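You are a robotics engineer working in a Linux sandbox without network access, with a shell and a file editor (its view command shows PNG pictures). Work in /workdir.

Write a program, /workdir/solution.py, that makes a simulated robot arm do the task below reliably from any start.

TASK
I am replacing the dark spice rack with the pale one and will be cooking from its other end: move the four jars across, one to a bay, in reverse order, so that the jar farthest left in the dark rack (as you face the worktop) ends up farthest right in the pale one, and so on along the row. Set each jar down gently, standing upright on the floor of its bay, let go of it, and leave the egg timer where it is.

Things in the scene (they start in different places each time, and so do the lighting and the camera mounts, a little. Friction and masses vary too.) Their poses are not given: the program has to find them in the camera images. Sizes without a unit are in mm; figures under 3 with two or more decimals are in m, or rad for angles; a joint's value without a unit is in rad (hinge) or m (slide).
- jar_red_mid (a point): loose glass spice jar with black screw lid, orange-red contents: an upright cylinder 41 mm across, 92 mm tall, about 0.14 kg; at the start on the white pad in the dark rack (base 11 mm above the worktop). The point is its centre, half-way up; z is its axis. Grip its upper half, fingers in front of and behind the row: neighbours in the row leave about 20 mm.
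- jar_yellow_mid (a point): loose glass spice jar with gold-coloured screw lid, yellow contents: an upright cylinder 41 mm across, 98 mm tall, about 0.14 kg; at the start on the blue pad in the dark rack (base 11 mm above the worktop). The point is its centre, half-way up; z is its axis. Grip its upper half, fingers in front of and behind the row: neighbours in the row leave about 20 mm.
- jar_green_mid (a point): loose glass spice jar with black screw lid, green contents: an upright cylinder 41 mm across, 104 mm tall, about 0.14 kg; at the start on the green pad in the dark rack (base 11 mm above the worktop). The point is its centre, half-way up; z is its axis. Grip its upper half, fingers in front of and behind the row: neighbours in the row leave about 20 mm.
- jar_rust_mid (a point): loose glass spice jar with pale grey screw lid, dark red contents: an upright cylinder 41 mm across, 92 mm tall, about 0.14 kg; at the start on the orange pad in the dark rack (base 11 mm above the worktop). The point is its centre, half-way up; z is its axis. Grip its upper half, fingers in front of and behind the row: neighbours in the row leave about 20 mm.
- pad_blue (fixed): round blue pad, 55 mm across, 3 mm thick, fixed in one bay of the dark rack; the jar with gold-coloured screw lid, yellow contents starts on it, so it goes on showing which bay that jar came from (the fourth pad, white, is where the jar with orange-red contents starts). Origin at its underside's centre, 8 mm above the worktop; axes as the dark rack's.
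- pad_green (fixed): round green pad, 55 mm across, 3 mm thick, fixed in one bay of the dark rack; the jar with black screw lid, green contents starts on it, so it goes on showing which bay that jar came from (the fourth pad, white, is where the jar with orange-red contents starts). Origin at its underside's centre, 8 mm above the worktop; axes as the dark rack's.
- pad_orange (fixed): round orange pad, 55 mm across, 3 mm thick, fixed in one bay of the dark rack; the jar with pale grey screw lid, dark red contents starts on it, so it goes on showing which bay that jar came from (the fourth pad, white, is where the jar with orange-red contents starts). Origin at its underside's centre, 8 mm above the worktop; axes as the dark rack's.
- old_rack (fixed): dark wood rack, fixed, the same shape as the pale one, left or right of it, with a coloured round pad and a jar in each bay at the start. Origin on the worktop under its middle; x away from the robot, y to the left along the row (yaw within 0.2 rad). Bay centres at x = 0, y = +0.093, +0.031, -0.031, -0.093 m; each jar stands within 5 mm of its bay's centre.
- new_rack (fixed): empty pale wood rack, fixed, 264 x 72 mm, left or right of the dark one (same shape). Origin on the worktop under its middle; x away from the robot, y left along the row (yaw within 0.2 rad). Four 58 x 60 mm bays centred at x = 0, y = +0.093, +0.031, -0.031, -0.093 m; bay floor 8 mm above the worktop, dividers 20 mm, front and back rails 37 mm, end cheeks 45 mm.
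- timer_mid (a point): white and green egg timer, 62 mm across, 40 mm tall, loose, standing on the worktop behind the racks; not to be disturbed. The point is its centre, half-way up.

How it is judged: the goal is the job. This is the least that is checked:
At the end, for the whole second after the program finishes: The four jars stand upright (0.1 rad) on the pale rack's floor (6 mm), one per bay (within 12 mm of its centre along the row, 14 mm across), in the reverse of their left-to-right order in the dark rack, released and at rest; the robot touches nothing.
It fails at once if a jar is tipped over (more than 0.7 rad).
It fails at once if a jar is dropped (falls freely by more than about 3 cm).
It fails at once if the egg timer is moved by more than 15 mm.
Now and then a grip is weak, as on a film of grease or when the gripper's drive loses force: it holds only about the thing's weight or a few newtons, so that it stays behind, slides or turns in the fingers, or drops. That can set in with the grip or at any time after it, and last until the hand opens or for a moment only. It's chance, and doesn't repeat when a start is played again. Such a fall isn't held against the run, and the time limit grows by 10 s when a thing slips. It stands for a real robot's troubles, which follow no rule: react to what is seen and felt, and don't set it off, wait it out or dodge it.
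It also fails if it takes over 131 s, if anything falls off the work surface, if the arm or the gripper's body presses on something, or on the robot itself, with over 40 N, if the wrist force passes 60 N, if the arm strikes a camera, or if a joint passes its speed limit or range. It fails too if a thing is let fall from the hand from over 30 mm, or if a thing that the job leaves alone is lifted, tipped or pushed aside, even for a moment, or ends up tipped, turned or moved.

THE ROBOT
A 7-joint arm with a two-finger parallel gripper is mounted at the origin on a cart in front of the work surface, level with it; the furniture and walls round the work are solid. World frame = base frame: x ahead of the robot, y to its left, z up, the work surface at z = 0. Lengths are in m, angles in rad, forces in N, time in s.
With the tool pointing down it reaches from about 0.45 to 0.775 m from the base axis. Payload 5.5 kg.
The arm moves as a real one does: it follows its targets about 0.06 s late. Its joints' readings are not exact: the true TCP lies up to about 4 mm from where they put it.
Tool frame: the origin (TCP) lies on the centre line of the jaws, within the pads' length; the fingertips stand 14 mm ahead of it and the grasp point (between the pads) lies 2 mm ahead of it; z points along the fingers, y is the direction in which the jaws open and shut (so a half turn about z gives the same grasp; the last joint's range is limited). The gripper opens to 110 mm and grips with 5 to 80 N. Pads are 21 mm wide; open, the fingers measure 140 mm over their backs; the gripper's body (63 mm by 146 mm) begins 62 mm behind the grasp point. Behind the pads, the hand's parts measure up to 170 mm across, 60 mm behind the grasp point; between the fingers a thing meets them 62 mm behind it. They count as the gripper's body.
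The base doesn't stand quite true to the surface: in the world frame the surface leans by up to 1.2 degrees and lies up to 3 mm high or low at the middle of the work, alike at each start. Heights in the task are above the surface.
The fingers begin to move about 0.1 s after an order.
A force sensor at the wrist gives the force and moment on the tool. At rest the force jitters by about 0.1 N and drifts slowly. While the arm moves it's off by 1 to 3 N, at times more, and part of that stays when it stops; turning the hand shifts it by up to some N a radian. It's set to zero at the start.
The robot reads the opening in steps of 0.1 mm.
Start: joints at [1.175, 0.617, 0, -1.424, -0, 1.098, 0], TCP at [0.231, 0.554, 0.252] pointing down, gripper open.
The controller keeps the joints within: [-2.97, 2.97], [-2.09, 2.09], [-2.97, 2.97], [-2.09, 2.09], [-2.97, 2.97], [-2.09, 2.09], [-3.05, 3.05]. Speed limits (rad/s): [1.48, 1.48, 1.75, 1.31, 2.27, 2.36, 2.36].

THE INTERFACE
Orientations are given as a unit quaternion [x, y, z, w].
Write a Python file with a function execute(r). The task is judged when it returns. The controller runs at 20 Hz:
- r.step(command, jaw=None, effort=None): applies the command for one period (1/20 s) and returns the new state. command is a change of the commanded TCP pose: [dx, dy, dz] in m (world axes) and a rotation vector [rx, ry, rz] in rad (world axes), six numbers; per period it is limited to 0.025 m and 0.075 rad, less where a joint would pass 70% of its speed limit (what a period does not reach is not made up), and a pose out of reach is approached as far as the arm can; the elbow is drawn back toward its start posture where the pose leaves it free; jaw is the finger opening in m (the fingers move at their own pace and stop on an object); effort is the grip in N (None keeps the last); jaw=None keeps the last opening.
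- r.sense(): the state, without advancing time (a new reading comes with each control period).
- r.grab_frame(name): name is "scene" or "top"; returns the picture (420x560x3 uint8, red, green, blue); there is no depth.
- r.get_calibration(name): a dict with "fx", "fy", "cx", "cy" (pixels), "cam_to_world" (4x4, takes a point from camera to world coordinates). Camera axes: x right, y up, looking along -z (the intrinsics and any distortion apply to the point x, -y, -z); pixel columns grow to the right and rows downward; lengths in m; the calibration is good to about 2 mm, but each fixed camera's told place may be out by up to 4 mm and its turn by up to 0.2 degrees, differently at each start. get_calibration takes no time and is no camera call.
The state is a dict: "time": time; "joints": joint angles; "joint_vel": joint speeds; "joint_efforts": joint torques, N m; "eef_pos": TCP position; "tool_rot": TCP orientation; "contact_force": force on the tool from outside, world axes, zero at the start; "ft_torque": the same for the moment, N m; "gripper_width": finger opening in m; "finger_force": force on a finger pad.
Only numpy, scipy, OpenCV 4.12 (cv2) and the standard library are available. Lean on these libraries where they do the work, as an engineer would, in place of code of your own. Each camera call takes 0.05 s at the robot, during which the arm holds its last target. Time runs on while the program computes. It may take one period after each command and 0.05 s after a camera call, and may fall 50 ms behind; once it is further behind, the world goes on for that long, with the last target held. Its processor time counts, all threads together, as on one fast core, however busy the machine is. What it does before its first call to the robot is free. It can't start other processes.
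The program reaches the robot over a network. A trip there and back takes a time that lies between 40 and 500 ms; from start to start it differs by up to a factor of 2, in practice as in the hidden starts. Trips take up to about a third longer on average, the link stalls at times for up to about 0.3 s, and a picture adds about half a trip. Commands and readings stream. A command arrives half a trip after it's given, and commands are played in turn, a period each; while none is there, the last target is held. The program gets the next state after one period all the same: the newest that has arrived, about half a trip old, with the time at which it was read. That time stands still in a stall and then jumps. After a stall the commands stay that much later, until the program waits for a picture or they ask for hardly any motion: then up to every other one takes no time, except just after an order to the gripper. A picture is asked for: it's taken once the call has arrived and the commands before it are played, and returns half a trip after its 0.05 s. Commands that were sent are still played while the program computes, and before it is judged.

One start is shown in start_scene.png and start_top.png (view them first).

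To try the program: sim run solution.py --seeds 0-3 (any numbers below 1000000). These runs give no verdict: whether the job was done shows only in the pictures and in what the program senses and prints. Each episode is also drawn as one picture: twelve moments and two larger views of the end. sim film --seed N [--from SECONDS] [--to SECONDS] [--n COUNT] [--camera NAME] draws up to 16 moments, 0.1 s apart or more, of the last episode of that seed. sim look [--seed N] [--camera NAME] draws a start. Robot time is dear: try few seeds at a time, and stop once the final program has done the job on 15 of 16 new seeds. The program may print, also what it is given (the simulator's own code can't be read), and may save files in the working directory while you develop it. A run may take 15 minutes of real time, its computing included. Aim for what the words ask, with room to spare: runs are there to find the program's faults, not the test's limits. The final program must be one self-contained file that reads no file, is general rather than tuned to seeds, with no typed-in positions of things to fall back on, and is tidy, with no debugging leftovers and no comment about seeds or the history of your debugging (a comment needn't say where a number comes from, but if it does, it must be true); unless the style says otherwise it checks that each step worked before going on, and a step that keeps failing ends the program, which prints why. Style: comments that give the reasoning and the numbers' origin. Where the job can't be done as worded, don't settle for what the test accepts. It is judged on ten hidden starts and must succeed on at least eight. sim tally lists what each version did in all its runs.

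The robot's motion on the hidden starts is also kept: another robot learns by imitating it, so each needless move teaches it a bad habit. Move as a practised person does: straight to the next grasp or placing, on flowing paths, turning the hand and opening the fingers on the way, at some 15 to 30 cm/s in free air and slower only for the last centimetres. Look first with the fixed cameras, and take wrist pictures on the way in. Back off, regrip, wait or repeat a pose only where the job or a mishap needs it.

View /workdir/start_scene.png

View /workdir/start_top.png

```bash
cd /workdir; ls -la; sim --help; sim run --help; sim look --help; sim film --help; python3 -c "import cv2,scipy,sys;print(cv2.__version__,scipy.__version__,sys.version)"; nproc
```

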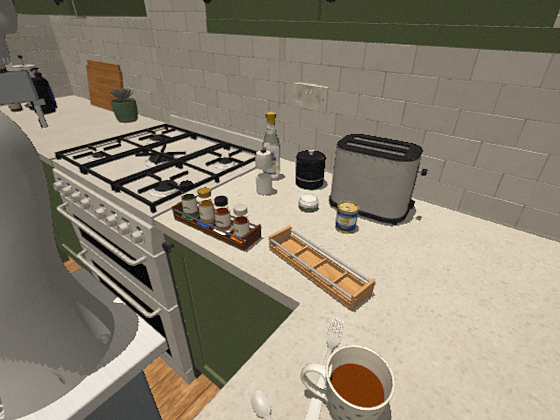

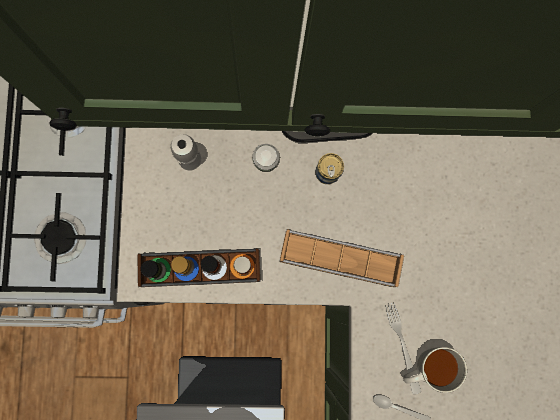

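```text
total 756
drwxr-xr-x  3 agent agent   4096 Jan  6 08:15 .
drwxr-xr-x 23 root  root    4096 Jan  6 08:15 ..
drwxr-xr-x  2 agent agent   4096 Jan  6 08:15 pics
-rw-r--r--  1 agent agent 435395 Jan  1  1970 start_scene.png
-rw-r--r--  1 agent agent 321340 Jan  1  1970 start_top.png
usage: sim [-h] {run,look,film,tally} ...

positional arguments:
  {run,look,film,tally}

options:
  -h, --help            show this help message and exit
usage: sim run [-h] [--seeds SEEDS] [--film] program

positional arguments:
  program

options:
  -h, --help     show this help message and exit
  --seeds SEEDS
  --film
usage: sim look [-h] [--seed SEED] [--camera CAMERA]

options:
  -h, --help       show this help message and exit
  --seed SEED
  --camera CAMERA
usage: sim film [-h] [--seed SEED] [--from START] [--to STOP] [--n N]
                [--camera CAMERA]

options:
  -h, --help       show this help message and exit
  --seed SEED
  --from START
  --to STOP
  --n N
  --camera CAMERA
4.12.0 1.16.1 3.13.15 (main, Aug  5 2026, 12:25:43) [GCC 15.3.0]
4
```

```bash
cd /workdir; ls pics; sim look --seed 1; sim look --seed 2 --camera top; sim tally; ls -la . pics
```

```text
picture: /workdir/pics/look_1.png
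picture: /workdir/pics/look_2.png
no runs yet
.:
total 756
drwxr-xr-x  3 agent agent   4096 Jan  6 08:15 .
drwxr-xr-x 23 root  root    4096 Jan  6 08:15 ..
drwxr-xr-x  2 agent agent   4096 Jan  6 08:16 pics
-rw-r--r--  1 agent agent 435395 Jan  1  1970 start_scene.png
-rw-r--r--  1 agent agent 321340 Jan  1  1970 start_top.png

pics:
total 756
drwxr-xr-x 2 agent agent   4096 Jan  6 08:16 .
drwxr-xr-x 3 agent agent   4096 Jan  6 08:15 ..
-rw-r--r-- 1 agent agent 433558 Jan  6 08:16 look_1.png
-rw-r--r-- 1 agent agent 327688 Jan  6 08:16 look_2.png
```

View /workdir/pics/look_1.png

View /workdir/pics/look_2.png

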